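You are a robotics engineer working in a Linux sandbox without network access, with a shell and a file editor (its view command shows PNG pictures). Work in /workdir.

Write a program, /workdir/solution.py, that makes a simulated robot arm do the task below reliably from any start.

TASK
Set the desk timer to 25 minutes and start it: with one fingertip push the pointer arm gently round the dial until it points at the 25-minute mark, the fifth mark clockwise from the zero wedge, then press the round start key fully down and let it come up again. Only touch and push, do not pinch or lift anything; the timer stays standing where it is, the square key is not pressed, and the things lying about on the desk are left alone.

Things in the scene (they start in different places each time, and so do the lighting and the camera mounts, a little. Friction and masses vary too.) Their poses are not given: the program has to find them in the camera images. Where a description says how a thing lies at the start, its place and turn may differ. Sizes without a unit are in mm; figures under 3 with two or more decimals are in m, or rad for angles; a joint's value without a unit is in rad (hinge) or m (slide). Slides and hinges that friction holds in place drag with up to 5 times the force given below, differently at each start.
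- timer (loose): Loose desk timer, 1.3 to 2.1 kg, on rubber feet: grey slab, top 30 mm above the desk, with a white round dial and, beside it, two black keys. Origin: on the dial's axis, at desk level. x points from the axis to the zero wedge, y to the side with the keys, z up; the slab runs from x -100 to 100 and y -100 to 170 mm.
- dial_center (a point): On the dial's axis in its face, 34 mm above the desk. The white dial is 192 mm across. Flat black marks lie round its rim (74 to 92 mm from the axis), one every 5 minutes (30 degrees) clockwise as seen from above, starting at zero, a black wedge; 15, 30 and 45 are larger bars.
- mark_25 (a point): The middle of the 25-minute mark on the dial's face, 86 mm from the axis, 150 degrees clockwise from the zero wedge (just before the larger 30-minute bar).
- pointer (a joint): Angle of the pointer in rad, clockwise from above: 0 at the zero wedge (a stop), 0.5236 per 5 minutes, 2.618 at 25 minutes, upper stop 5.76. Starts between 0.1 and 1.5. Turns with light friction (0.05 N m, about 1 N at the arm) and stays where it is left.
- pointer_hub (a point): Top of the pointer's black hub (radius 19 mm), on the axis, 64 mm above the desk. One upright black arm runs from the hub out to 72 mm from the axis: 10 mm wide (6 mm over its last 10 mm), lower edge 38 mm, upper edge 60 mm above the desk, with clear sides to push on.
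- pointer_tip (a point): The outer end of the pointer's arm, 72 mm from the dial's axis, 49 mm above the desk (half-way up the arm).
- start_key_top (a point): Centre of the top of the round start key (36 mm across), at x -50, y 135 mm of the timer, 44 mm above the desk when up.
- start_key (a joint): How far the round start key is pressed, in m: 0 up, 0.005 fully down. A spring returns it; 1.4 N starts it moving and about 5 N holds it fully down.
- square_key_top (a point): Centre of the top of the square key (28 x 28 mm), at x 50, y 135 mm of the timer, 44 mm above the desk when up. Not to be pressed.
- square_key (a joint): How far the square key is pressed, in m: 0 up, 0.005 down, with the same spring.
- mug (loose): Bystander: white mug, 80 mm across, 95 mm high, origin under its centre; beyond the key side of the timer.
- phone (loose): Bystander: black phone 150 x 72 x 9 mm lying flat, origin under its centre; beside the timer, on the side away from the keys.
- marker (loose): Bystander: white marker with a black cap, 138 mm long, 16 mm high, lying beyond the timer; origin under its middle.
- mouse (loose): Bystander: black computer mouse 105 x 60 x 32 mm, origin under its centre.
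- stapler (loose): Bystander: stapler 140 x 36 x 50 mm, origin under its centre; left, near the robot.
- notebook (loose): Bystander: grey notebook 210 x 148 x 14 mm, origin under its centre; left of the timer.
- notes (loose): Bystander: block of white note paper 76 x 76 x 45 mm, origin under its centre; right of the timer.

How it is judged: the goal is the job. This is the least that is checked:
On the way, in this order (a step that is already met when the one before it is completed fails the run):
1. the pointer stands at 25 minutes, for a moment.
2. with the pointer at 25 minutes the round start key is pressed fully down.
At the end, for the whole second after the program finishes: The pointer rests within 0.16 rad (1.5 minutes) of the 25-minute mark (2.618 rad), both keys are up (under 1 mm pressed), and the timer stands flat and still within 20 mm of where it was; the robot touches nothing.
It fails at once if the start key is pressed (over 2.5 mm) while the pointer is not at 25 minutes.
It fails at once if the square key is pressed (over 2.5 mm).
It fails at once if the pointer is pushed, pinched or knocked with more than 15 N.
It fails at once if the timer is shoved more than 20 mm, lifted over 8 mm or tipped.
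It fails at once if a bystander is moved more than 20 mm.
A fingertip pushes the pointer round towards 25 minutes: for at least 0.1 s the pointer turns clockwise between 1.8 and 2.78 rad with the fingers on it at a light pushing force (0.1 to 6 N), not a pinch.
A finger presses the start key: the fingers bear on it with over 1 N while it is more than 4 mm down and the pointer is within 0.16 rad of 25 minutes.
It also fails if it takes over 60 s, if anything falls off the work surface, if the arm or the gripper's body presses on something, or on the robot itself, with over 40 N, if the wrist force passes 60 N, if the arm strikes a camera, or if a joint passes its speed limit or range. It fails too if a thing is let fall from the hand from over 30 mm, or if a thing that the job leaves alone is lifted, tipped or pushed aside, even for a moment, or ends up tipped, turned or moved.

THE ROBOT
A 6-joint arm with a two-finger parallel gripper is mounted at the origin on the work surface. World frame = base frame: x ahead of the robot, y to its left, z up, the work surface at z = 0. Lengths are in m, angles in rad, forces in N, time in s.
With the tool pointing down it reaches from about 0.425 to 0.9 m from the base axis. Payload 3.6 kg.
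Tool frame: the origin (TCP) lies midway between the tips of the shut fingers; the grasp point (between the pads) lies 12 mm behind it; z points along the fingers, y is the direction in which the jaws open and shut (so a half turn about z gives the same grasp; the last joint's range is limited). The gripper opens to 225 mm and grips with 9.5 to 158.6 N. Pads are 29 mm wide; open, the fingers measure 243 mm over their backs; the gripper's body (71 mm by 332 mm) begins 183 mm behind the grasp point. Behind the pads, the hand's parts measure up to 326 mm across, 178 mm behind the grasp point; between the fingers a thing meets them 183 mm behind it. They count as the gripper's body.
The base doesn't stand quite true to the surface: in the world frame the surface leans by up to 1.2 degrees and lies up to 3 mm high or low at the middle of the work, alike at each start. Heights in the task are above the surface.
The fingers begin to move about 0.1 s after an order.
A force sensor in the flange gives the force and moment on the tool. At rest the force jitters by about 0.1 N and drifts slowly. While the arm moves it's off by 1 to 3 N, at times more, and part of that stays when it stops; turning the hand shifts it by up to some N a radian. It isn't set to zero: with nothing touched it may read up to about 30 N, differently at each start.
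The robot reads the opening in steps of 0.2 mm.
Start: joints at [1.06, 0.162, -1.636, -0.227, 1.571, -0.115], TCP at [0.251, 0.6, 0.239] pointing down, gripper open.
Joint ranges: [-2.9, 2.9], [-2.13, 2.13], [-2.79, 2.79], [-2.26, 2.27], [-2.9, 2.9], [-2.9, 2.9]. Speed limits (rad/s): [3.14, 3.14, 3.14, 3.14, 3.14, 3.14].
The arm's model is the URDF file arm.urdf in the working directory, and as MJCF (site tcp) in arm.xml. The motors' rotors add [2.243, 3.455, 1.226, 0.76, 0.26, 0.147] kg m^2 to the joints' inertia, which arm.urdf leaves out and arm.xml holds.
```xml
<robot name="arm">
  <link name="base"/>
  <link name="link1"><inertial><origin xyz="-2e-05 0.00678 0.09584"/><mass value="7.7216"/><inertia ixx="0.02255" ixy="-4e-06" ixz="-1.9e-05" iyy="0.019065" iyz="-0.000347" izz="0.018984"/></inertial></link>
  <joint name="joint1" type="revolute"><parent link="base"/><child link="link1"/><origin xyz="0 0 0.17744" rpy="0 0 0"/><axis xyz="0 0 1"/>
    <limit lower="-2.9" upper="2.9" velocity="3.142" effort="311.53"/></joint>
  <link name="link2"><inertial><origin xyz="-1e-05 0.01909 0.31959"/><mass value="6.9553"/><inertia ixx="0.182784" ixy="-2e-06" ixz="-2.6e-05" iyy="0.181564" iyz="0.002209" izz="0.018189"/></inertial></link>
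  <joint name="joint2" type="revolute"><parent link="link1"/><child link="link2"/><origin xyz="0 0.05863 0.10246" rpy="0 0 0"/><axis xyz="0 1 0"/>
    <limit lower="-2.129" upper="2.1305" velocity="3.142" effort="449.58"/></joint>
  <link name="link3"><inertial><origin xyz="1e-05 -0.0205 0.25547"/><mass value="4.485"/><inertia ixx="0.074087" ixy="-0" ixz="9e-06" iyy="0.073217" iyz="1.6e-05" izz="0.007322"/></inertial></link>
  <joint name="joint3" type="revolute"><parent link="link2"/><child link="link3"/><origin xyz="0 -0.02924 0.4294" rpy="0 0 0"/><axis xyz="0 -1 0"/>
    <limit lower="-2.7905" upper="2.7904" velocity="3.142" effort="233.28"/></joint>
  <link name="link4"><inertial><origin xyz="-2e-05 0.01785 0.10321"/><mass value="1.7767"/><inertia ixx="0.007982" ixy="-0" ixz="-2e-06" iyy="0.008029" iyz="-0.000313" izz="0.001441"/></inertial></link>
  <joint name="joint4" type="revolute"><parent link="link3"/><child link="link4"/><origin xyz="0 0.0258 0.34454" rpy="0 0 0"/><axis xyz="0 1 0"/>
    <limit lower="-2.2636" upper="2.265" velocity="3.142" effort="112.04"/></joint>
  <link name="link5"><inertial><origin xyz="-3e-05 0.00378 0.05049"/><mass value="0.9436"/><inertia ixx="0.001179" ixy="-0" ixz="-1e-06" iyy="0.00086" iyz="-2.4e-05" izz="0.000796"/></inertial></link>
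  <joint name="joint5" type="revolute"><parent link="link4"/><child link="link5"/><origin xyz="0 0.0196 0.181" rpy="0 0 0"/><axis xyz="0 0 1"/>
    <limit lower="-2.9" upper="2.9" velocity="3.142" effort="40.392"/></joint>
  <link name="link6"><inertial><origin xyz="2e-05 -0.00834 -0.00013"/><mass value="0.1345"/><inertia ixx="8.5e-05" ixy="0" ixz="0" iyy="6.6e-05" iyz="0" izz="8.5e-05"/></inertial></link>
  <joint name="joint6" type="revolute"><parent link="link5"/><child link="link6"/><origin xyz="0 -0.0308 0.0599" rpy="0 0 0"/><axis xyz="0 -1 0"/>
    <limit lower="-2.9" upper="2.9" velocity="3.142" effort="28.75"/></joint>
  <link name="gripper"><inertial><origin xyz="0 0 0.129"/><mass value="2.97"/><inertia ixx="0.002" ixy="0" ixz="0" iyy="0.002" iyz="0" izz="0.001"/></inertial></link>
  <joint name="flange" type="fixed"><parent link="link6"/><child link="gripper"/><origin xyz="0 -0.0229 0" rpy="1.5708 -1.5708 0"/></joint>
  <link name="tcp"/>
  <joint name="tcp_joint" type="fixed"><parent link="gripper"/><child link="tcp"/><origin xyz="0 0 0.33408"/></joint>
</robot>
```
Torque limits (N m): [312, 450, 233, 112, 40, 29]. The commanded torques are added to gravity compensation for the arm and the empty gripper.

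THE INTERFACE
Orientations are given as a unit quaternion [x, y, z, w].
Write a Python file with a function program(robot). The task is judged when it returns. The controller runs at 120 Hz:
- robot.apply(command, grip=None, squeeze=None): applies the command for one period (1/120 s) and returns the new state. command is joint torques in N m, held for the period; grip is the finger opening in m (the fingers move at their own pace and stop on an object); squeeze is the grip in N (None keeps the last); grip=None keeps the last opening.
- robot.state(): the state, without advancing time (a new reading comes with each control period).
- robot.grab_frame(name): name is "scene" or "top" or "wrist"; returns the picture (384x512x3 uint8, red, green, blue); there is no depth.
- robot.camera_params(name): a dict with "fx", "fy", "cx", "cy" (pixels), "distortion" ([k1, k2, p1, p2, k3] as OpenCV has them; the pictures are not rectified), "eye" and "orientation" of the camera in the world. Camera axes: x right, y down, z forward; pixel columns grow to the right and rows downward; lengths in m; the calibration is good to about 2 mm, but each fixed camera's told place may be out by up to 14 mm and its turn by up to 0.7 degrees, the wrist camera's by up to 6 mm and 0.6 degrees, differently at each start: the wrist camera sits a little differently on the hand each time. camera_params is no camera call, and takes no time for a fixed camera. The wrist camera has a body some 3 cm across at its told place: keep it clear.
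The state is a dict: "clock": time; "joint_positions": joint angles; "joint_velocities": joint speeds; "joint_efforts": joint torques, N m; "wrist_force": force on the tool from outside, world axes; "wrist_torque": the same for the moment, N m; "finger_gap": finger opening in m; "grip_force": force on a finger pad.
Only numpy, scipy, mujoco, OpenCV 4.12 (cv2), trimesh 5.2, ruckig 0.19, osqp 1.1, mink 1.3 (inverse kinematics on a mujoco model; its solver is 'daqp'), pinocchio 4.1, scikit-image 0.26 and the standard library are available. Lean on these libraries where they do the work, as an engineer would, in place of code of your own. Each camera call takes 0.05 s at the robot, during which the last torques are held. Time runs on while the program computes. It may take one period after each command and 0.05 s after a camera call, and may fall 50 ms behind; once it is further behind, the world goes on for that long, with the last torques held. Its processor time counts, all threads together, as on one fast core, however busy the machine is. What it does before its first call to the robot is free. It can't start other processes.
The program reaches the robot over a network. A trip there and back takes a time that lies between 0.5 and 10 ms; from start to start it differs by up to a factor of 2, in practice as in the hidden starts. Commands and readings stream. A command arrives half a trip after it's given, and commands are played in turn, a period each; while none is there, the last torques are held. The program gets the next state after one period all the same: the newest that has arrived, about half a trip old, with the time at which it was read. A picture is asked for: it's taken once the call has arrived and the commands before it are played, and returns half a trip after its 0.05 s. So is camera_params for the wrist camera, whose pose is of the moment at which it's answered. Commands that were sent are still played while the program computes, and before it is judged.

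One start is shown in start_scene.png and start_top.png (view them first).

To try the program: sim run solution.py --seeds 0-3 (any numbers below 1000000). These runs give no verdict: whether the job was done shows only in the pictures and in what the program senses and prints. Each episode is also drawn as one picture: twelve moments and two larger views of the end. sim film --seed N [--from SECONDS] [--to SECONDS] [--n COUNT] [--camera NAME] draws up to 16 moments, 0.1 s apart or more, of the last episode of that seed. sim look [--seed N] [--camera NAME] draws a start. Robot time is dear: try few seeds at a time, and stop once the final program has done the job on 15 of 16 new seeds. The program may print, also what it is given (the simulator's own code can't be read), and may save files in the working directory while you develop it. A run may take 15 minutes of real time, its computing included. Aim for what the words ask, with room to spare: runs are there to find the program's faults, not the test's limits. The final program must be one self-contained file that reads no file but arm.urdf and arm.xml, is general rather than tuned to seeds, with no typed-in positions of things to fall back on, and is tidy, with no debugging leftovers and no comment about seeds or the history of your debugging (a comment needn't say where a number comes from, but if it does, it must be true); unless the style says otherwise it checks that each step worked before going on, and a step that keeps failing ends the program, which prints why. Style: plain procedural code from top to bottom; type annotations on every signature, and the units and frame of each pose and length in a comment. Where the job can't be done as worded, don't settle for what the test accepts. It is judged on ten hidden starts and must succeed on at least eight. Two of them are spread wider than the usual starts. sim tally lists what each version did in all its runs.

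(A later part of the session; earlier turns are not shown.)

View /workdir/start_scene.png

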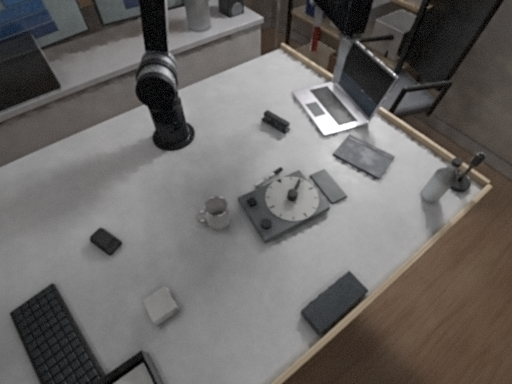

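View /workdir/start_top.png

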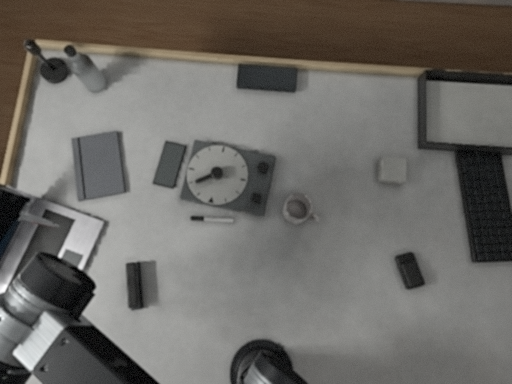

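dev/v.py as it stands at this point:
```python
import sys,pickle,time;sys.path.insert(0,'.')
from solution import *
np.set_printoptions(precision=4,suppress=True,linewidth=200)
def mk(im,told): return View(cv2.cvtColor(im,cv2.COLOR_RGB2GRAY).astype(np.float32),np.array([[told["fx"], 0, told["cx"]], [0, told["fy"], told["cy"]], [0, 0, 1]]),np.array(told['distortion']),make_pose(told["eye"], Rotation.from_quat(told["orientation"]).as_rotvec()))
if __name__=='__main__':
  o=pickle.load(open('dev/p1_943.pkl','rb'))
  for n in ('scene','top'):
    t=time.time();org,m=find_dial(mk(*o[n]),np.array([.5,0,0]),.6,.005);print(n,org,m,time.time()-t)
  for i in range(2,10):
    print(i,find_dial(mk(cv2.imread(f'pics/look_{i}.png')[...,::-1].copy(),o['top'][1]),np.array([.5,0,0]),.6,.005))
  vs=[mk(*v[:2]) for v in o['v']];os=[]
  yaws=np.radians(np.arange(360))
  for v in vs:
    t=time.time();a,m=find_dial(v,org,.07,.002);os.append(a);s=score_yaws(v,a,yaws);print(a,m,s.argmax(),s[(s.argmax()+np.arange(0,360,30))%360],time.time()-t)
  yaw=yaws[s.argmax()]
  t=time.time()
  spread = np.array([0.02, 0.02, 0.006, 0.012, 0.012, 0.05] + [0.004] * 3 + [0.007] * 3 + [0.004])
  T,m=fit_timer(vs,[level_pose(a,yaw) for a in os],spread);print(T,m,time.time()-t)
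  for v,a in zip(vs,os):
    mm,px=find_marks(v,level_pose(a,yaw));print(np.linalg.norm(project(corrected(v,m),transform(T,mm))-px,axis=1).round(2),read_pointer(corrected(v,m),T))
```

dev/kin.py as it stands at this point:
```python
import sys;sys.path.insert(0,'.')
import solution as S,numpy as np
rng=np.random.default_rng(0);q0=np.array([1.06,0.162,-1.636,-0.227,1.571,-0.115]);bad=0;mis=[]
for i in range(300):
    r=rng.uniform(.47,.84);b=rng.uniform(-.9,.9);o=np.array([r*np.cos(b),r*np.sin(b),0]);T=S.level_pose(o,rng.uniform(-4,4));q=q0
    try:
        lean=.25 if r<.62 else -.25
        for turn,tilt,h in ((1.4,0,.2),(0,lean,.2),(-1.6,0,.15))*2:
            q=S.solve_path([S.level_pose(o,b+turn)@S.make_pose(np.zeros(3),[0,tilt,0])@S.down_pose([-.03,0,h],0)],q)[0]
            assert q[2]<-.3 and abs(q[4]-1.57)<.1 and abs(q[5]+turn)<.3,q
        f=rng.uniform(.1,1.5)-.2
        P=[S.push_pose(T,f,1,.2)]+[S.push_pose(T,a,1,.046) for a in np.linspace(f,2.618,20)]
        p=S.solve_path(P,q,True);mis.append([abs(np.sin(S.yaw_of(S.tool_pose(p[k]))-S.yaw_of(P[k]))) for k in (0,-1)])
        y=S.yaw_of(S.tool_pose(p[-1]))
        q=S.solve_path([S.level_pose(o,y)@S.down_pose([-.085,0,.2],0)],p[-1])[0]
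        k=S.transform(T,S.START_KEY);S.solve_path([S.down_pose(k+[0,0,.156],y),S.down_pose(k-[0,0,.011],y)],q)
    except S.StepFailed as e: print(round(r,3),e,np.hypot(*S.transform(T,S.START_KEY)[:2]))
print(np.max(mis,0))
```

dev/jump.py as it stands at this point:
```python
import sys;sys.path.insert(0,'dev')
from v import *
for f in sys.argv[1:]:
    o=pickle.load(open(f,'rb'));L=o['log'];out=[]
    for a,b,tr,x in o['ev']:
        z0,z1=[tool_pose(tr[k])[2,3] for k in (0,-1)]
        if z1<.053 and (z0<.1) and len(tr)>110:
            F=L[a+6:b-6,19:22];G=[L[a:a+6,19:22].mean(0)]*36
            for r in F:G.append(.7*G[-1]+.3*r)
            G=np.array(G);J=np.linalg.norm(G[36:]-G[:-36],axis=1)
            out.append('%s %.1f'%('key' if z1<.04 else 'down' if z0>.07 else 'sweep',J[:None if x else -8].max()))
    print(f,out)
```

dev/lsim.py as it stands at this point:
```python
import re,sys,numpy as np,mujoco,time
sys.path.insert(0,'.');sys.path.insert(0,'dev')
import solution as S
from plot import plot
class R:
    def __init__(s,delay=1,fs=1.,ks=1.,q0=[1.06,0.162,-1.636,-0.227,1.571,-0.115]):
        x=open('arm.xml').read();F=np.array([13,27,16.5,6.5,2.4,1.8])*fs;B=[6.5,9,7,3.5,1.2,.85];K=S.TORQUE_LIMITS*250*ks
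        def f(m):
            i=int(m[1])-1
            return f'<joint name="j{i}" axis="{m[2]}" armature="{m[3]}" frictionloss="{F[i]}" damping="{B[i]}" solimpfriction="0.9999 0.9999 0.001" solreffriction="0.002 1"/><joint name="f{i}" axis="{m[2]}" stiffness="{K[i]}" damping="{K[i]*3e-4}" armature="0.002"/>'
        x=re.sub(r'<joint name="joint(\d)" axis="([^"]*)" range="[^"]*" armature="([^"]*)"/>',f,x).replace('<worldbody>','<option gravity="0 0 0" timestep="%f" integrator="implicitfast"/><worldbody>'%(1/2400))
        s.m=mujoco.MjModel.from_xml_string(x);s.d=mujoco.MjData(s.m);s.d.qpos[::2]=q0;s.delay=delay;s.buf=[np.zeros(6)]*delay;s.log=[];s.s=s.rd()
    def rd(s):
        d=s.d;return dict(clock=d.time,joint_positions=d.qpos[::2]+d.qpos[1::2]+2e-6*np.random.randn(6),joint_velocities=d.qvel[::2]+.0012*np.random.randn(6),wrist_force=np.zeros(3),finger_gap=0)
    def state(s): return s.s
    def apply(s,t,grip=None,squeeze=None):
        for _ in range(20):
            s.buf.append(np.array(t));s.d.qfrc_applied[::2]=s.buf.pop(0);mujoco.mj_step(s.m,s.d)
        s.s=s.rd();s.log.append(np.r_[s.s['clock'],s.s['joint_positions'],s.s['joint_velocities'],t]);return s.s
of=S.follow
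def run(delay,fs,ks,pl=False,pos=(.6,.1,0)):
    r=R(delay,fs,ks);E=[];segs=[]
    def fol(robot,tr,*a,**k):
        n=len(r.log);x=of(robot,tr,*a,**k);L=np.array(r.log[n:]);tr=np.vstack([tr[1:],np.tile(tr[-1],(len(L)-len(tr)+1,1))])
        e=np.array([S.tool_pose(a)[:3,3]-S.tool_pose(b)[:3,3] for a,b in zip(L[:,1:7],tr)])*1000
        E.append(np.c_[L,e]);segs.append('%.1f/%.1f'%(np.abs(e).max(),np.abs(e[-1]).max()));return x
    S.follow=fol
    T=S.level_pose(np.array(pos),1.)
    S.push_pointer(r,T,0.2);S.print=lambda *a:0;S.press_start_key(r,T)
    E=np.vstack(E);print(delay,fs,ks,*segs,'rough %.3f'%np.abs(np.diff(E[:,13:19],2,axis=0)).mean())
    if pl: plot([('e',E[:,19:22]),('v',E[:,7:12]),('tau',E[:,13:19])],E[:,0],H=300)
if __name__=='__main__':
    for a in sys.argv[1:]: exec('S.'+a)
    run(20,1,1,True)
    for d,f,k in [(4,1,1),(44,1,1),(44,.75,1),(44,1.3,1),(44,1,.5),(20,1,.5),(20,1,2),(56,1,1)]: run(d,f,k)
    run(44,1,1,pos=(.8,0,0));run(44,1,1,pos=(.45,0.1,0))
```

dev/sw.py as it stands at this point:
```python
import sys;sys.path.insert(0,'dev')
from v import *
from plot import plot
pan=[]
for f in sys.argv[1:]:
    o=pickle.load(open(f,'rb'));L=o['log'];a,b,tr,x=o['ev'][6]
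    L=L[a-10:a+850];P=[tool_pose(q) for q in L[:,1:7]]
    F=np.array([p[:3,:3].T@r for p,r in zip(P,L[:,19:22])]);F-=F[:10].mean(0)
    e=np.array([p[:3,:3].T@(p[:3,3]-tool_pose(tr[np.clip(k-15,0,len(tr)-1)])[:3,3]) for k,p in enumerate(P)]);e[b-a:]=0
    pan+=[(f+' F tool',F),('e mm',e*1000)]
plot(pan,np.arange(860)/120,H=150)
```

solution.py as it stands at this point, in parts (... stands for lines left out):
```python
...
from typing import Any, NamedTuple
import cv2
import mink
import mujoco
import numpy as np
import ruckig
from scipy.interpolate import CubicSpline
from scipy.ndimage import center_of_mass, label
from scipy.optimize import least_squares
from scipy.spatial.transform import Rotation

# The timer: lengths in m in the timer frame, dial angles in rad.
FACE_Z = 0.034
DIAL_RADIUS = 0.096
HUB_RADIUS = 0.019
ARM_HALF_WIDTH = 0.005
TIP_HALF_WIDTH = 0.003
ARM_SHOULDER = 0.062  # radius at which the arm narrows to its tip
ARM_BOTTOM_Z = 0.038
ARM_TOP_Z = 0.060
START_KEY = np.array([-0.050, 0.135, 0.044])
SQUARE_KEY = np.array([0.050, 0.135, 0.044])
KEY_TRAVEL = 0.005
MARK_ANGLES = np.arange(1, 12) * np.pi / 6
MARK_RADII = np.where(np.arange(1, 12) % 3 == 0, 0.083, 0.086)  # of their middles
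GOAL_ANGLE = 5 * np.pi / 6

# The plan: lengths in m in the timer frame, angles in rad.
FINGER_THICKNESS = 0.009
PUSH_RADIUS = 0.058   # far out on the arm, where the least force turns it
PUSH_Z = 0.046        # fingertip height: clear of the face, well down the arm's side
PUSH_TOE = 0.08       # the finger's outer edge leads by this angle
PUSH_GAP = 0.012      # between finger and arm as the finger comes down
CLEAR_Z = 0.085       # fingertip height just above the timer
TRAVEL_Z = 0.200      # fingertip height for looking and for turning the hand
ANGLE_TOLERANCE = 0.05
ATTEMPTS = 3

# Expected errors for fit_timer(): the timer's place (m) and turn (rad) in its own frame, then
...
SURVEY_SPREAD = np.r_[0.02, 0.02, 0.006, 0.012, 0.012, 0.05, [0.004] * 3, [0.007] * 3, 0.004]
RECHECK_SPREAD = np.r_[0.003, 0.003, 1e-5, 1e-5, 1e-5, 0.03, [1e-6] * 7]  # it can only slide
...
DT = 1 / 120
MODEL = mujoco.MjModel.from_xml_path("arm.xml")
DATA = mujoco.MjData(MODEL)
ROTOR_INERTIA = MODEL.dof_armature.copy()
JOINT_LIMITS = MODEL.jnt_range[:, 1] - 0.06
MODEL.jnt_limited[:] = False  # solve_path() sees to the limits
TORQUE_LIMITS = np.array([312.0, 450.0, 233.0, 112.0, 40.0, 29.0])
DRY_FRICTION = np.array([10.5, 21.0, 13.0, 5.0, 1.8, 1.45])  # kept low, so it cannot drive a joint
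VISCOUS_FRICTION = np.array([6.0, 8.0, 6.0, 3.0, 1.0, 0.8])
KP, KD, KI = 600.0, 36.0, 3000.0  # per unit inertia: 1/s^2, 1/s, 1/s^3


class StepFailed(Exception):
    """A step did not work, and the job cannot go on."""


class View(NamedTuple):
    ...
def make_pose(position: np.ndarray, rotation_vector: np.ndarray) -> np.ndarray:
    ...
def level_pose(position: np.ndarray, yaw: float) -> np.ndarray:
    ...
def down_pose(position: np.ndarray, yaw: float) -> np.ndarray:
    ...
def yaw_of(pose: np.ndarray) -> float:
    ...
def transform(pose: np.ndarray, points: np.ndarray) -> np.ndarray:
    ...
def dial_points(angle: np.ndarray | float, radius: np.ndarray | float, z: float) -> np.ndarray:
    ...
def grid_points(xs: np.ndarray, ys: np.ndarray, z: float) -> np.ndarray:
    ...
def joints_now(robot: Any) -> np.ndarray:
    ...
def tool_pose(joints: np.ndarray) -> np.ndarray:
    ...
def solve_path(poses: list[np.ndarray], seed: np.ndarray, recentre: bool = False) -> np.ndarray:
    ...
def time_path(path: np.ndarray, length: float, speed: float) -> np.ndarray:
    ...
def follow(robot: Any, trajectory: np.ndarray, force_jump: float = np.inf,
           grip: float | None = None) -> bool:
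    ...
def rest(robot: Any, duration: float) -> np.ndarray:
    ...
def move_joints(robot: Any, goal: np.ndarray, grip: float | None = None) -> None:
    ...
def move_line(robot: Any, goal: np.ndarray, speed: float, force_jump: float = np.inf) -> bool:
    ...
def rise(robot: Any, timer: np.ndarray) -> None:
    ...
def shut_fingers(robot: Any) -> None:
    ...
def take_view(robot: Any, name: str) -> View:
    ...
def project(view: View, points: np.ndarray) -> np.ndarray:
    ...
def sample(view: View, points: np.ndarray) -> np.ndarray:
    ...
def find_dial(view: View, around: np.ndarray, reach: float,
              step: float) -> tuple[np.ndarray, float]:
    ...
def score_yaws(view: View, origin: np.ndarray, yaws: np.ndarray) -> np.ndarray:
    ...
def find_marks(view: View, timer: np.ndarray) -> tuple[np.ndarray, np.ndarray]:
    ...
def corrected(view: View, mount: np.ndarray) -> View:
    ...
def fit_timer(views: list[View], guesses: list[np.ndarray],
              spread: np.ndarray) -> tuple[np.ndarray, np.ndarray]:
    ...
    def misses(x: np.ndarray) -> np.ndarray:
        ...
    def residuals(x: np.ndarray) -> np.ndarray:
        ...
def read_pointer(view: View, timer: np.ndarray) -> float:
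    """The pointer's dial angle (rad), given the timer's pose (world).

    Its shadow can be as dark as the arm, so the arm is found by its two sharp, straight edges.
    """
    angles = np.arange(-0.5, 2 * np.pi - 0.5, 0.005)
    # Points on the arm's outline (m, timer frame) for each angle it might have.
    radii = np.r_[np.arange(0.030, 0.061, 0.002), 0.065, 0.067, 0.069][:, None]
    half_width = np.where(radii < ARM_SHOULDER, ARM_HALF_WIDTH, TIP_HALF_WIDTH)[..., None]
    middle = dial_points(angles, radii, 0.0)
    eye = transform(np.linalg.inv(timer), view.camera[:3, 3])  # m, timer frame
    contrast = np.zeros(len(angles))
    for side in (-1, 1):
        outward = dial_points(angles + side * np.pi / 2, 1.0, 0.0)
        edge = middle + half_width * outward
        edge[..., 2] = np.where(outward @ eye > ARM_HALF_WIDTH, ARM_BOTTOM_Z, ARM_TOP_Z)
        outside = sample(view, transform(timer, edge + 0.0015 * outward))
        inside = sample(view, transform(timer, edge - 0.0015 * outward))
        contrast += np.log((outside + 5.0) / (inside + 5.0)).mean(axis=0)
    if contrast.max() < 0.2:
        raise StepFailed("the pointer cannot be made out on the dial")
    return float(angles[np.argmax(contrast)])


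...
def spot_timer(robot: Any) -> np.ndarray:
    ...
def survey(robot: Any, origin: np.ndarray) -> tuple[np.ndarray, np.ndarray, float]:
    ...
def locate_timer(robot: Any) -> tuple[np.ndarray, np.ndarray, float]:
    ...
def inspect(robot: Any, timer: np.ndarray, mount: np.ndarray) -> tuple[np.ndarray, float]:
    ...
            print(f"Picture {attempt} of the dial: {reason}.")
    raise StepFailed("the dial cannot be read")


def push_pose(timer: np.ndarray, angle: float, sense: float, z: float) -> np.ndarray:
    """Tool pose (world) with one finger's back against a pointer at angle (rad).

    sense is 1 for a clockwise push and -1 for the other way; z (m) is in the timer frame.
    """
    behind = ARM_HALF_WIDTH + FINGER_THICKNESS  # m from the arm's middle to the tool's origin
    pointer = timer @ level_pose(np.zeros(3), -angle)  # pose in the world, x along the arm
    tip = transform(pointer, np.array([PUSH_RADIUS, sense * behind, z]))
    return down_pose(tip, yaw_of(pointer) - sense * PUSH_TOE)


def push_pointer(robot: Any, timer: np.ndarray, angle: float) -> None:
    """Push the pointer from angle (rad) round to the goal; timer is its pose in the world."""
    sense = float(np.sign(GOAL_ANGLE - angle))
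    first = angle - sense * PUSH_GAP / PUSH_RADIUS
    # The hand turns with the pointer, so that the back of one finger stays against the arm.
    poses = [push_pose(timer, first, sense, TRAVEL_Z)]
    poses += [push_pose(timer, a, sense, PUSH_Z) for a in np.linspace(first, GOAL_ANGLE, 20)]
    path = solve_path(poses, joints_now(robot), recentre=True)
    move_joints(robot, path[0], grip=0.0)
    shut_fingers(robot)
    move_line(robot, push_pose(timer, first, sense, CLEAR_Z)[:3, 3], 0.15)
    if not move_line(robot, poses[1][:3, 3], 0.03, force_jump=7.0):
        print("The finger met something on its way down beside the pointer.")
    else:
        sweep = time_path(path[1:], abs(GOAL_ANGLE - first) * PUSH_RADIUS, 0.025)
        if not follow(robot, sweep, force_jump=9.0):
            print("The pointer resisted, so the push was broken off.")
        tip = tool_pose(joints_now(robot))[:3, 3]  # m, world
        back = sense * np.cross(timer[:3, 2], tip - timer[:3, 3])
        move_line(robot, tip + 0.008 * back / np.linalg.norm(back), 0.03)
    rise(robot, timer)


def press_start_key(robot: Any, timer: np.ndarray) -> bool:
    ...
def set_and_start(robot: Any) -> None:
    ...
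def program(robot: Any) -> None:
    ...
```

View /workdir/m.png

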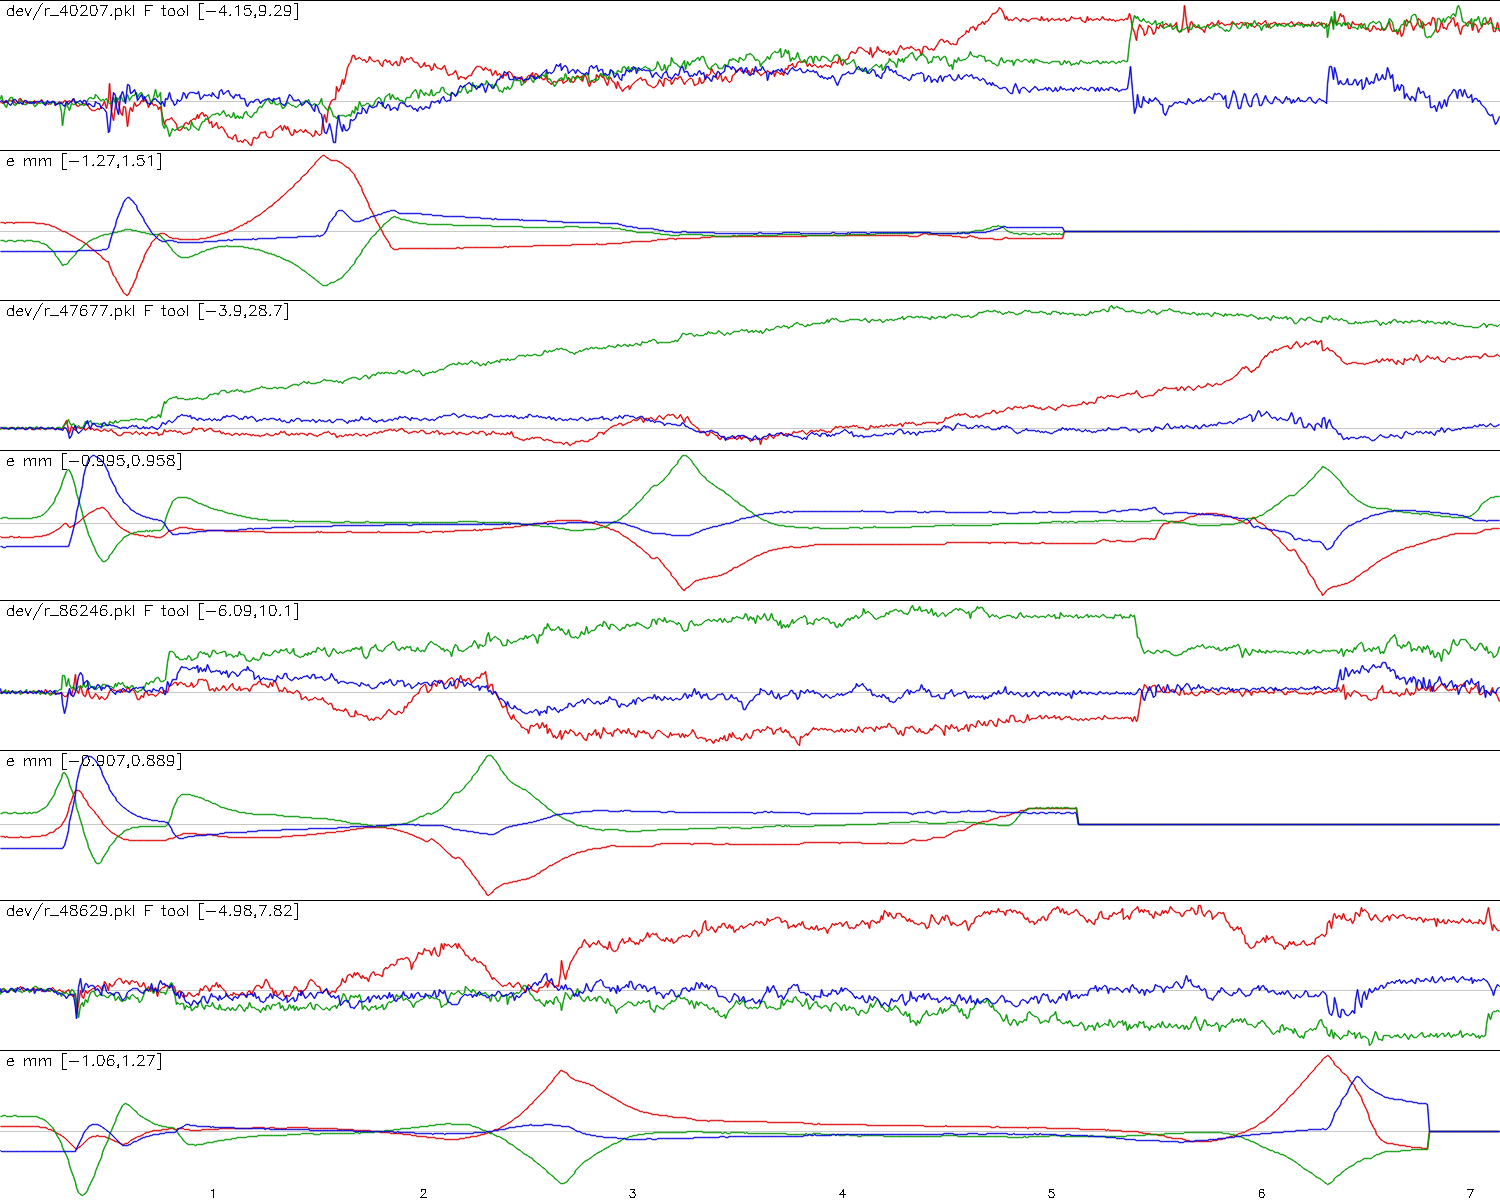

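```bash
cd /workdir; cat > dev/rel.py <<'E'
import sys;sys.path.insert(0,'dev')
from v import *
np.set_printoptions(precision=1)
for f in sys.argv[1:]:
    o=pickle.load(open(f,'rb'));L=o['log'];T=o['fits'][0][0];a,b,tr,x=o['ev'][7]
    ang=read_pointer(corrected(mk(*[x for x in o['fr'] if x[0]=='wrist'][3][1:]),o['fits'][0][1]),T)
    R=(T@level_pose(np.zeros(3),-ang))[:3,:3]
    d=R.T@(L[a-10:a+10,19:22].mean(0)-L[a+50:b,19:22].mean(0))
    print(f,'rad/tan/z',d,'|F| %.1f'%np.linalg.norm(d),'end %.3f'%ang)
E
python3 dev/rel.py dev/r_*.pkl
```

```text
dev/r_3689.pkl rad/tan/z [ 1.1  1.5 -0.1] |F| 1.9 end 2.630
dev/r_40207.pkl rad/tan/z [ 0.8  3.4 -1.1] |F| 3.6 end 2.610
dev/r_47677.pkl rad/tan/z [ 4.3  4.2 -0.7] |F| 6.1 end 2.810
dev/r_48629.pkl rad/tan/z [ 0.7  2.1 -0.9] |F| 2.4 end 2.640
dev/r_75192.pkl rad/tan/z [-0.7  3.5 -1.5] |F| 3.9 end 2.630
dev/r_86246.pkl rad/tan/z [3.3 3.6 0.5] |F| 4.9 end 2.610
```

```bash
cd /workdir; python3 - <<'E'
s=open('solution.py').read()
def R(a,b):
    global s
    assert a in s,a
    s=s.replace(a,b)
R("""ARM_BOTTOM_Z""","""ARM_BOTTOM_Z""")
R("""ARM_SHOULDER = 0.062""","""TIP_RADIUS = 0.072
ARM_SHOULDER = 0.062""")
R("""PUSH_RADIUS = 0.058   # far out on the arm, where the least force turns it
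""","")
R("""PUSH_TOE = 0.08       # the finger's outer edge leads by this angle
""","""PUSH_TOE = 0.27       # the finger's outer edge leads, so that it meets only the arm's tip
PUSH_SLIDE = 0.006    # m per rad of pushing that the finger slides outwards
""")
a=s.index("    sense is 1 for a clockwise");b=s.index("def push_pointer")
s=s[:a]+'''    sense is 1 for a clockwise push and -1 for the other way; z (m) is in the timer frame.
    The least force turns the arm at its tip. The slanted finger presses that a little
    inwards, and sliding outwards on the way sets friction against this side force.
    """
    corner = np.array([TIP_RADIUS, sense * TIP_HALF_WIDTH, z])  # m, timer frame turned by angle
    # Pose in the world at the point of contact, x outwards along the finger's back.
    contact = timer @ level_pose(np.zeros(3), -angle) @ level_pose(corner, -sense * PUSH_TOE)
    slide = PUSH_SLIDE * (1.0 - abs(GOAL_ANGLE - angle))  # m, zero one rad before the goal
    tip = transform(contact, np.array([slide, sense * FINGER_THICKNESS, 0.0]))
    return down_pose(tip, yaw_of(contact))


'''+s[b:]
s=s.replace("PUSH_RADIUS","TIP_RADIUS")
R("* TIP_RADIUS, 0.025)","* TIP_RADIUS, 0.03)")
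R("force_jump=9.0","force_jump=10.0")
R("/ 0.006))","/ CREEP_SPEED))")
R("KP, KD, KI =","CREEP_SPEED = 0.006  # rad/s over which the friction torque changes sides\nKP, KD, KI =")
open('solution.py','w').write(s)
E
sed -i 's/run(44,1,1,pos=(.45,0.1,0))//; s/\[(4,1,1).*\]: run/[(44,1,1),(44,.75,1),(44,1.3,1),(50,1,1)]: run/' dev/lsim.py
for a in CREEP_SPEED=0.006 CREEP_SPEED=0.003 "CREEP_SPEED=0.004;S.KI=5000"; do (python3 dev/lsim.py "$a" > "dev/o_$a.txt") & done; wait; tail dev/o_*
```

```text
==> dev/o_CREEP_SPEED=0.003.txt <==
20 1 1 23.6/0.1 7.7/0.1 1.7/0.2 1.8/0.3 1.5/0.2 10.2/0.1 14.7/0.1 6.1/0.1 0.7/0.2 1.7/0.1 10.2/0.1 rough 0.157
44 1 1 23.6/0.2 7.7/0.1 1.7/0.1 1.8/0.3 1.6/0.2 10.2/0.1 14.7/0.1 6.1/0.1 0.7/0.2 1.7/0.1 10.2/0.1 rough 0.158
44 0.75 1 23.6/0.2 7.6/0.1 1.6/0.1 1.7/0.2 1.1/0.2 10.2/0.1 14.5/0.1 6.1/0.1 0.3/0.2 1.5/0.1 10.2/0.1 rough 0.142
44 1.3 1 23.6/0.2 7.9/0.1 2.7/0.1 3.1/0.3 2.8/0.2 10.4/0.1 15.0/0.1 6.4/0.1 1.3/0.2 2.3/0.1 10.4/0.1 rough 0.183
50 1 1 23.6/0.2 7.8/0.1 1.8/0.1 1.8/0.2 1.6/0.2 10.4/0.2 14.5/0.1 6.3/0.0 0.7/0.3 1.7/0.0 10.4/0.1 rough 0.163
44 1 1 30.0/0.1 7.7/0.1 1.7/0.2 1.7/0.3 1.5/0.2 10.2/0.1 12.1/0.1 6.1/0.1 0.9/0.3 1.7/0.1 10.2/0.1 rough 0.177

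==> dev/o_CREEP_SPEED=0.004;S.KI=5000.txt <==
20 1 1 23.6/0.1 7.6/0.1 1.5/0.2 1.8/0.3 1.4/0.1 10.1/0.0 14.4/0.1 6.1/0.1 0.6/0.3 1.5/0.1 10.1/0.0 rough 0.153
44 1 1 23.6/0.2 7.6/0.1 1.6/0.2 1.8/0.2 1.6/0.1 10.2/0.1 14.5/0.1 6.1/0.1 0.7/0.2 1.6/0.1 10.2/0.1 rough 0.152
44 0.75 1 23.5/0.2 7.7/0.1 1.6/0.2 1.7/0.2 1.2/0.2 10.2/0.1 14.5/0.1 6.1/0.1 0.4/0.2 1.6/0.1 10.2/0.1 rough 0.140
44 1.3 1 23.6/0.2 7.7/0.1 2.5/0.2 2.9/0.3 2.7/0.1 10.2/0.1 14.4/0.1 6.1/0.1 1.2/0.3 1.9/0.1 10.2/0.0 rough 0.177
50 1 1 23.5/0.1 7.8/0.1 1.7/0.3 2.0/0.2 1.7/0.2 10.4/0.1 14.4/0.2 6.2/0.2 0.7/0.3 1.6/0.1 10.4/0.2 rough 0.168
44 1 1 30.0/0.0 7.6/0.1 1.6/0.3 1.7/0.3 1.4/0.1 10.2/0.1 12.0/0.1 6.1/0.1 0.8/0.2 1.6/0.2 10.2/0.1 rough 0.176

==> dev/o_CREEP_SPEED=0.006.txt <==
20 1 1 23.6/0.2 7.6/0.1 1.7/0.3 1.9/0.4 1.7/0.3 10.2/0.1 14.7/0.1 6.1/0.1 0.7/0.3 1.7/0.2 10.2/0.1 rough 0.150
44 1 1 23.6/0.2 7.6/0.2 1.7/0.3 2.0/0.4 1.8/0.3 10.2/0.1 14.6/0.2 6.1/0.1 0.7/0.4 1.7/0.2 10.2/0.1 rough 0.153
44 0.75 1 23.6/0.3 7.7/0.2 1.6/0.3 1.7/0.3 1.1/0.3 10.2/0.1 14.5/0.2 6.1/0.1 0.4/0.4 1.5/0.2 10.2/0.1 rough 0.137
44 1.3 1 23.6/0.2 7.9/0.2 2.7/0.3 3.4/0.4 3.0/0.3 10.4/0.2 15.0/0.2 6.4/0.1 1.3/0.4 2.3/0.2 10.4/0.1 rough 0.177
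50 1 1 23.6/0.3 7.8/0.1 1.8/0.3 2.2/0.4 1.8/0.3 10.4/0.2 14.5/0.2 6.3/0.1 0.8/0.3 1.7/0.2 10.4/0.0 rough 0.157
44 1 1 30.0/0.1 7.6/0.2 1.8/0.5 1.8/0.4 1.5/0.2 10.2/0.2 12.1/0.1 6.2/0.2 0.9/0.4 1.7/0.3 10.2/0.1 rough 0.180
```

```bash
cd /workdir; mkdir -p dev/old; mv dev/r_*.pkl dev/old; python3 dev/kin.py; cat solution.py dev/tail.py > dev/rec.py; sim run dev/rec.py --seeds 5;  sim run dev/rec.py --seeds 2; python3 dev/rel.py dev/r_*.pkl; python3 dev/jump.py dev/r_*.pkl; sed -i 's/p\[:3,:3\].T@r for/r for/' dev/sw.py; python3 dev/sw.py dev/r_*.pkl; sim film --seed 5 --from 11 --to 20 --n 12 --camera wrist
```

View /workdir/m.png

```text
0.839 the arm cannot reach [ 0.918 -0.316  0.2  ] 0.971222696113262
0.474 the way to [0.315 0.106 0.033] passes a joint limit 0.3323943792284951
0.472 the way to [0.294 0.155 0.033] passes a joint limit 0.3324810924942679
0.835 the arm cannot reach [ 0.944 -0.21   0.2  ] 0.9664990086713177
0.483 the way to [0.274 0.231 0.033] passes a joint limit 0.35830501599101916
[9.18552867e-07 1.20314090e-01]
seed 5: ran (36.29 s, 0.34 s of it while the program computed)
  peaks (forces smoothed over 0.04 s; joint_speed as a share of its limit): {'wrist_N': 13.82, 'joint_speed': 0.51}
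  printed:
    Timer at [ 0.4879  0.2025 -0.0011] m, pointer at 0.185 rad.
    Pointer at 2.600 rad, wanted 2.618.
    Start key: 5.6 mm down with 12.5 N.
    Timer set to 24.8 minutes and started.
    dev/r_47677.pkl
seed 5 drawn, picture: /workdir/pics/film_8_5.png
1 run
seed 2: ran (34.48 s, 0.36 s of it while the program computed)
  peaks (forces smoothed over 0.04 s; joint_speed as a share of its limit): {'wrist_N': 13.1, 'joint_speed': 0.51}
  printed:
    Timer at [5.377e-01 3.120e-02 4.000e-04] m, pointer at 0.940 rad.
    Pointer at 2.605 rad, wanted 2.618.
    Start key: 5.3 mm down with 12.0 N.
    Timer set to 24.9 minutes and started.
    dev/r_86246.pkl
seed 2 drawn, picture: /workdir/pics/film_9_2.png
1 run
dev/r_47677.pkl rad/tan/z [4.1 3.4 2. ] |F| 5.7 end 2.600
dev/r_86246.pkl rad/tan/z [-1.4  3.1  0.7] |F| 3.4 end 2.605
dev/r_47677.pkl ['down 1.5', 'sweep 7.3', 'key 2.8', 'sweep 14.0']
dev/r_86246.pkl ['down 1.4', 'sweep 4.5', 'key 2.7']
picture: /workdir/pics/part_0_5.png
```

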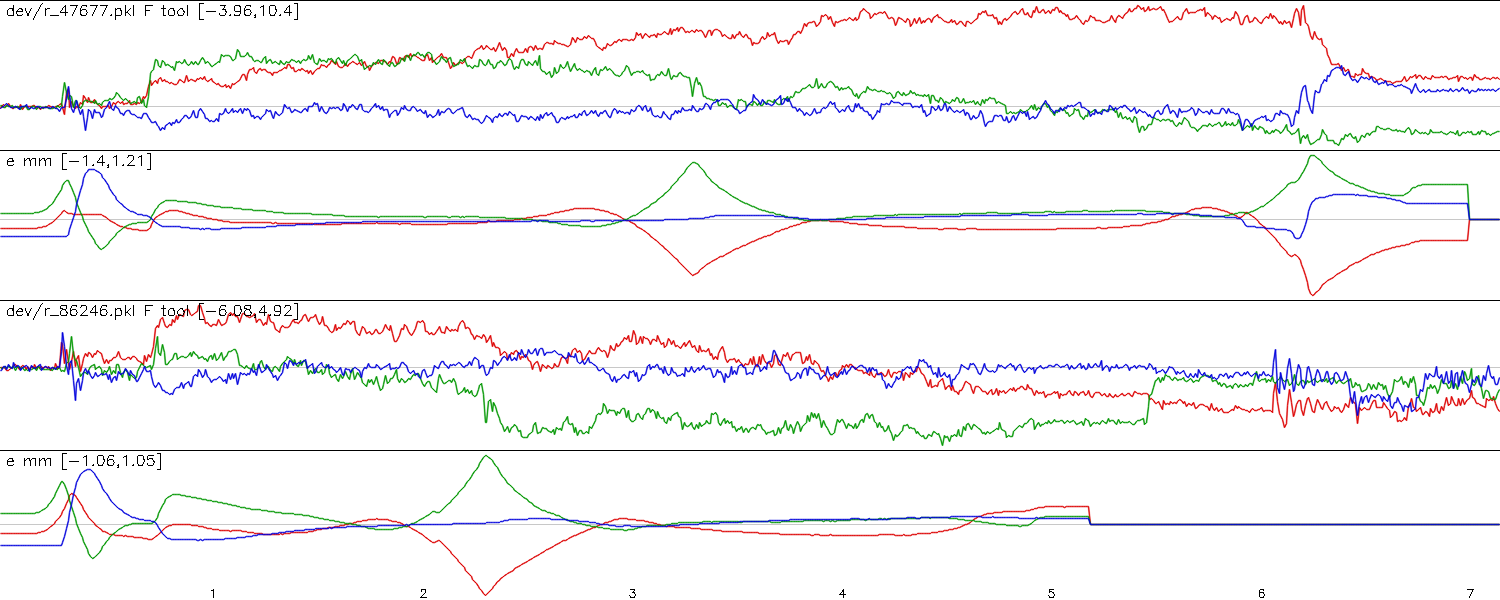

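View /workdir/pics/part_0_5.png

```bash
cd /workdir; sed -n '20,70p;395,600p' solution.py; awk 'length>100{print FILENAME": "FNR}' solution.py
```

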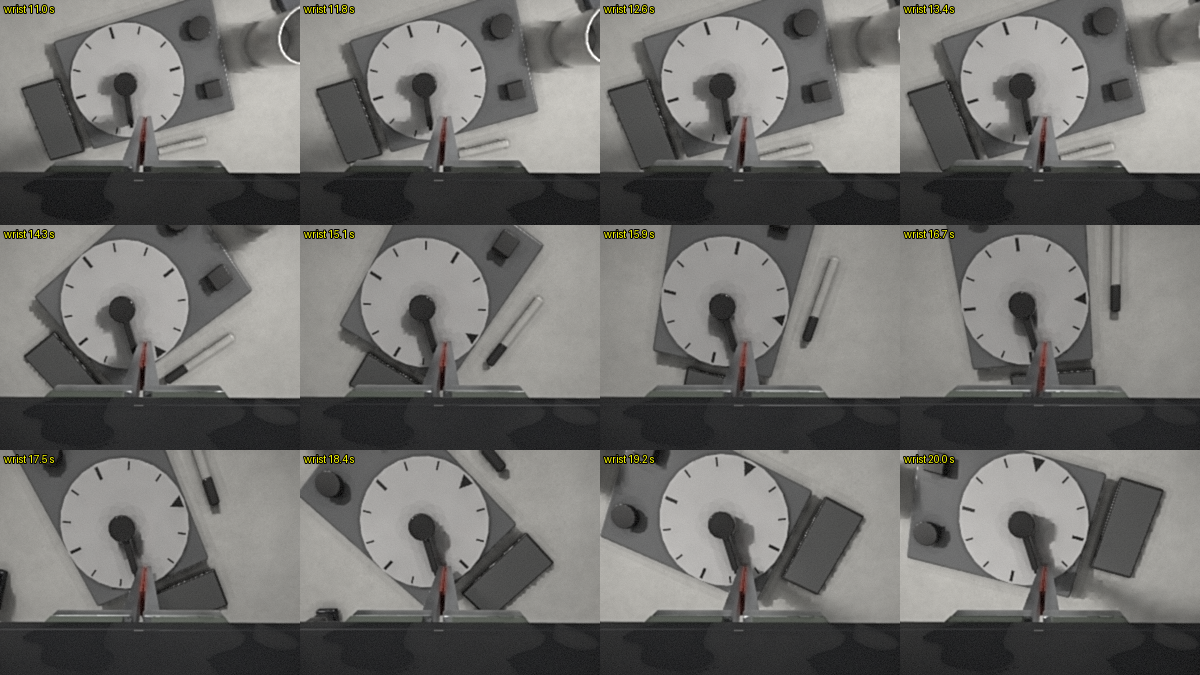

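```text
from scipy.optimize import least_squares
from scipy.spatial.transform import Rotation

# The timer: lengths in m in the timer frame, dial angles in rad.
FACE_Z = 0.034
DIAL_RADIUS = 0.096
HUB_RADIUS = 0.019
ARM_HALF_WIDTH = 0.005
TIP_HALF_WIDTH = 0.003
TIP_RADIUS = 0.072
ARM_SHOULDER = 0.062  # radius at which the arm narrows to its tip
ARM_BOTTOM_Z = 0.038
ARM_TOP_Z = 0.060
START_KEY = np.array([-0.050, 0.135, 0.044])
SQUARE_KEY = np.array([0.050, 0.135, 0.044])
KEY_TRAVEL = 0.005
MARK_ANGLES = np.arange(1, 12) * np.pi / 6
MARK_RADII = np.where(np.arange(1, 12) % 3 == 0, 0.083, 0.086)  # of their middles
GOAL_ANGLE = 5 * np.pi / 6

# The plan: lengths in m in the timer frame, angles in rad.
FINGER_THICKNESS = 0.009
PUSH_Z = 0.046        # fingertip height: clear of the face, well down the arm's side
PUSH_TOE = 0.27       # the finger's outer edge leads, so that it meets only the arm's tip
PUSH_SLIDE = 0.006    # m per rad of pushing that the finger slides outwards
PUSH_GAP = 0.012      # between finger and arm as the finger comes down
CLEAR_Z = 0.085       # fingertip height just above the timer
TRAVEL_Z = 0.200      # fingertip height for looking and for turning the hand
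ANGLE_TOLERANCE = 0.05
ATTEMPTS = 3

# Expected errors for fit_timer(): the timer's place (m) and turn (rad) in its own frame, then
# the wrist camera's place (m), turn (rad) and focal length (a share) in the camera frame.
SURVEY_SPREAD = np.r_[0.02, 0.02, 0.006, 0.012, 0.012, 0.05, [0.004] * 3, [0.007] * 3, 0.004]
RECHECK_SPREAD = np.r_[0.003, 0.003, 1e-5, 1e-5, 1e-5, 0.03, [1e-6] * 7]  # it can only slide

# The arm: one value per joint, in rad, kg m^2, N m and N m s/rad.
DT = 1 / 120
MODEL = mujoco.MjModel.from_xml_path("arm.xml")
DATA = mujoco.MjData(MODEL)
ROTOR_INERTIA = MODEL.dof_armature.copy()
JOINT_LIMITS = MODEL.jnt_range[:, 1] - 0.06
MODEL.jnt_limited[:] = False  # solve_path() sees to the limits
TORQUE_LIMITS = np.array([312.0, 450.0, 233.0, 112.0, 40.0, 29.0])
DRY_FRICTION = np.array([10.5, 21.0, 13.0, 5.0, 1.8, 1.45])  # kept low, so it cannot drive a joint
VISCOUS_FRICTION = np.array([6.0, 8.0, 6.0, 3.0, 1.0, 0.8])
CREEP_SPEED = 0.006  # rad/s over which the friction torque changes sides
KP, KD, KI = 600.0, 36.0, 3000.0  # per unit inertia: 1/s^2, 1/s, 1/s^3


class StepFailed(Exception):

    x = least_squares(residuals, np.zeros(13), max_nfev=40, ftol=1e-4).x
    agreeing = np.sum(np.linalg.norm(misses(x), axis=1) < 1.0)
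    if agreeing < 6 * len(views):
        raise StepFailed(f"only {agreeing} dial marks fit in {len(views)} wrist pictures")
    change = x * spread
    return guesses[0] @ make_pose(change[:3], change[3:6]), change[6:]


def read_pointer(view: View, timer: np.ndarray) -> float:
    """The pointer's dial angle (rad), given the timer's pose (world).

    Its shadow can be as dark as the arm, so the arm is found by its two sharp, straight edges.
    """
    angles = np.arange(-0.5, 2 * np.pi - 0.5, 0.005)
    # Points on the arm's outline (m, timer frame) for each angle it might have.
    radii = np.r_[np.arange(0.030, 0.061, 0.002), 0.065, 0.067, 0.069][:, None]
    half_width = np.where(radii < ARM_SHOULDER, ARM_HALF_WIDTH, TIP_HALF_WIDTH)[..., None]
    middle = dial_points(angles, radii, 0.0)
    eye = transform(np.linalg.inv(timer), view.camera[:3, 3])  # m, timer frame
    contrast = np.zeros(len(angles))
    for side in (-1, 1):
        outward = dial_points(angles + side * np.pi / 2, 1.0, 0.0)
        edge = middle + half_width * outward
        edge[..., 2] = np.where(outward @ eye > ARM_HALF_WIDTH, ARM_BOTTOM_Z, ARM_TOP_Z)
        outside = sample(view, transform(timer, edge + 0.0015 * outward))
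        inside = sample(view, transform(timer, edge - 0.0015 * outward))
        contrast += np.log((outside + 5.0) / (inside + 5.0)).mean(axis=0)
    if contrast.max() < 0.2:
        raise StepFailed("the pointer cannot be made out on the dial")
    return float(angles[np.argmax(contrast)])


# ---------------------------------------------------------------- the job

def spot_timer(robot: Any) -> np.ndarray:
    """The timer's rough origin (m, world), from the fixed camera that sees it better."""
    middle, reach = np.array([0.5, 0.0, 0.0]), 0.6  # m, world: all the desk ahead of the arm
    for _ in range(ATTEMPTS):
        origins, matches = zip(*(find_dial(take_view(robot, name), middle, reach, 0.005)
                                 for name in ("top", "scene")))
        if max(matches) > 0.5:
            return origins[np.argmax(matches)]
    raise StepFailed("neither fixed camera shows the timer's dial")


def survey(robot: Any, origin: np.ndarray) -> tuple[np.ndarray, np.ndarray, float]:
    """Look at the timer near origin (m, world) from several sides with the wrist camera.

    Turning and tilting the hand tells the camera's mount errors from the timer's place.
    Returns the timer's pose (world), the mount errors and the pointer's angle (rad).
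    """
    bearing = np.arctan2(origin[1], origin[0])
    lean = 0.25 if np.hypot(origin[0], origin[1]) < 0.62 else -0.25  # rad, towards mid-reach
    views, origins = [], []
    # The hand's turn and tilt (rad) about the timer's origin, and the fingertips' height (m).
    for turn, tilt, height in ((1.4, 0.0, TRAVEL_Z), (0.0, lean, TRAVEL_Z), (-1.6, 0.0, 0.15)):
        pivot = level_pose(origin, bearing + turn) @ make_pose(np.zeros(3), np.array([0, tilt, 0]))
        pose = pivot @ down_pose(np.array([-0.03, 0.0, height]), 0.0)  # tool in the world
        move_joints(robot, solve_path([pose], joints_now(robot))[0])
        views.append(take_view(robot, "wrist"))
        origin, match = find_dial(views[-1], origin, 0.07, 0.002)
        if match < 0.45:
            raise StepFailed("the wrist camera does not show the dial")
        origins.append(origin)
    yaws = np.radians(np.arange(360))
    yaw = yaws[np.argmax(sum(score_yaws(v, o, yaws) for v, o in zip(views, origins)))]
    timer, mount = fit_timer(views, [level_pose(o, yaw) for o in origins], SURVEY_SPREAD)
    angles = [read_pointer(corrected(view, mount), timer) for view in views]
    if np.sort(np.abs(angles - np.median(angles)))[1] > 0.06:
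        raise StepFailed(f"the pictures disagree about the pointer: {np.round(angles, 2)} rad")
    return timer, mount, float(np.median(angles))


def locate_timer(robot: Any) -> tuple[np.ndarray, np.ndarray, float]:
    """Survey the timer, again if need be; returns what survey does."""
    origin = spot_timer(robot)
    for _ in range(ATTEMPTS - 1):
        try:
            return survey(robot, origin)
        except StepFailed as reason:
            print(f"Looking again: {reason}.")
    return survey(robot, origin)


def inspect(robot: Any, timer: np.ndarray, mount: np.ndarray) -> tuple[np.ndarray, float]:
    """Look straight down on the dial; the timer's pose (world) and pointer's angle (rad) now."""
    joints = joints_now(robot)
    # Tool pose (world) that has the camera over the dial and the shut fingers beside it.
    pose = (level_pose(timer[:3, 3], yaw_of(tool_pose(joints)))
            @ down_pose(np.array([-0.085, 0.0, TRAVEL_Z]), 0.0))
    move_joints(robot, solve_path([pose], joints)[0])
    for attempt in range(1, ATTEMPTS + 1):
        view = corrected(take_view(robot, "wrist"), mount)
        try:
            timer, _ = fit_timer([view], [timer], RECHECK_SPREAD)
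            return timer, read_pointer(view, timer)
        except StepFailed as reason:
            print(f"Picture {attempt} of the dial: {reason}.")
    raise StepFailed("the dial cannot be read")


def push_pose(timer: np.ndarray, angle: float, sense: float, z: float) -> np.ndarray:
    """Tool pose (world) with one finger's back against a pointer at angle (rad).

    sense is 1 for a clockwise push and -1 for the other way; z (m) is in the timer frame.
    The least force turns the arm at its tip. The slanted finger presses that a little
    inwards, and sliding outwards on the way sets friction against this side force.
    """
    corner = np.array([TIP_RADIUS, sense * TIP_HALF_WIDTH, z])  # m, timer frame turned by angle
    # Pose in the world at the point of contact, x outwards along the finger's back.
    contact = timer @ level_pose(np.zeros(3), -angle) @ level_pose(corner, -sense * PUSH_TOE)
    slide = PUSH_SLIDE * (1.0 - abs(GOAL_ANGLE - angle))  # m, zero one rad before the goal
    tip = transform(contact, np.array([slide, sense * FINGER_THICKNESS, 0.0]))
    return down_pose(tip, yaw_of(contact))


def push_pointer(robot: Any, timer: np.ndarray, angle: float) -> None:
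    """Push the pointer from angle (rad) round to the goal; timer is its pose in the world."""
    sense = float(np.sign(GOAL_ANGLE - angle))
    first = angle - sense * PUSH_GAP / TIP_RADIUS
    # The hand turns with the pointer, so that the back of one finger stays against the arm.
    poses = [push_pose(timer, first, sense, TRAVEL_Z)]
    poses += [push_pose(timer, a, sense, PUSH_Z) for a in np.linspace(first, GOAL_ANGLE, 20)]
    path = solve_path(poses, joints_now(robot), recentre=True)
    move_joints(robot, path[0], grip=0.0)
    shut_fingers(robot)
    move_line(robot, push_pose(timer, first, sense, CLEAR_Z)[:3, 3], 0.15)
    if not move_line(robot, poses[1][:3, 3], 0.03, force_jump=7.0):
        print("The finger met something on its way down beside the pointer.")
    else:
        sweep = time_path(path[1:], abs(GOAL_ANGLE - first) * TIP_RADIUS, 0.03)
        if not follow(robot, sweep, force_jump=10.0):
            print("The pointer resisted, so the push was broken off.")
        tip = tool_pose(joints_now(robot))[:3, 3]  # m, world
        back = sense * np.cross(timer[:3, 2], tip - timer[:3, 3])
        move_line(robot, tip + 0.008 * back / np.linalg.norm(back), 0.03)
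    rise(robot, timer)


def press_start_key(robot: Any, timer: np.ndarray) -> bool:
    """Press the round key of the timer (pose in the world) and let go; True if it bottomed."""
    top = transform(timer, START_KEY)  # m, world
    up = timer[:3, 2]
    joints = joints_now(robot)
    above = top + (TRAVEL_Z - START_KEY[2]) * up  # m, world
    move_joints(robot, solve_path([down_pose(above, yaw_of(tool_pose(joints)))], joints)[0])
    move_line(robot, top + 0.010 * up, 0.12)
    unloaded = rest(robot, 0.2)
    # The spring's force grows slowly; at the bottom of the travel it jumps.
    stopped = not move_line(robot, top - (KEY_TRAVEL + 0.006) * up, 0.006, force_jump=6.0)
    load = (rest(robot, 0.3) - unloaded) @ up  # N
    depth = (top - tool_pose(joints_now(robot))[:3, 3]) @ up  # m below the key's top at rest
    move_line(robot, top + 0.010 * up, 0.03)
    rise(robot, timer)
    print(f"Start key: {1000 * depth:.1f} mm down with {load:.1f} N.")
    return stopped and load > 5.0 and depth > KEY_TRAVEL / 2


def set_and_start(robot: Any) -> None:
    """Do the job, raising StepFailed if a step keeps failing."""
    timer, mount, angle = locate_timer(robot)
    print(f"Timer at {timer[:3, 3].round(4)} m, pointer at {angle:.3f} rad.")

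    for _ in range(ATTEMPTS):
        push_pointer(robot, timer, angle)
        timer, angle = inspect(robot, timer, mount)
        print(f"Pointer at {angle:.3f} rad, wanted {GOAL_ANGLE:.3f}.")
        if abs(angle - GOAL_ANGLE) < ANGLE_TOLERANCE:
            break
    else:
        raise StepFailed("the pointer would not stand at 25 minutes")

    for _ in range(ATTEMPTS):
        if press_start_key(robot, timer):
            break
    else:
        raise StepFailed("the start key was not felt to bottom")

    timer, angle = inspect(robot, timer, mount)
    if abs(angle - GOAL_ANGLE) > 2 * ANGLE_TOLERANCE:
        raise StepFailed(f"the pointer has moved to {angle:.3f} rad")
    print(f"Timer set to {angle * 30 / np.pi:.1f} minutes and started.")


def program(robot: Any) -> None:
    """Entry point: do the job, or say why it could not be done."""
    try:
        set_and_start(robot)
    except StepFailed as reason:
        print(f"Gave up: {reason}.")
```

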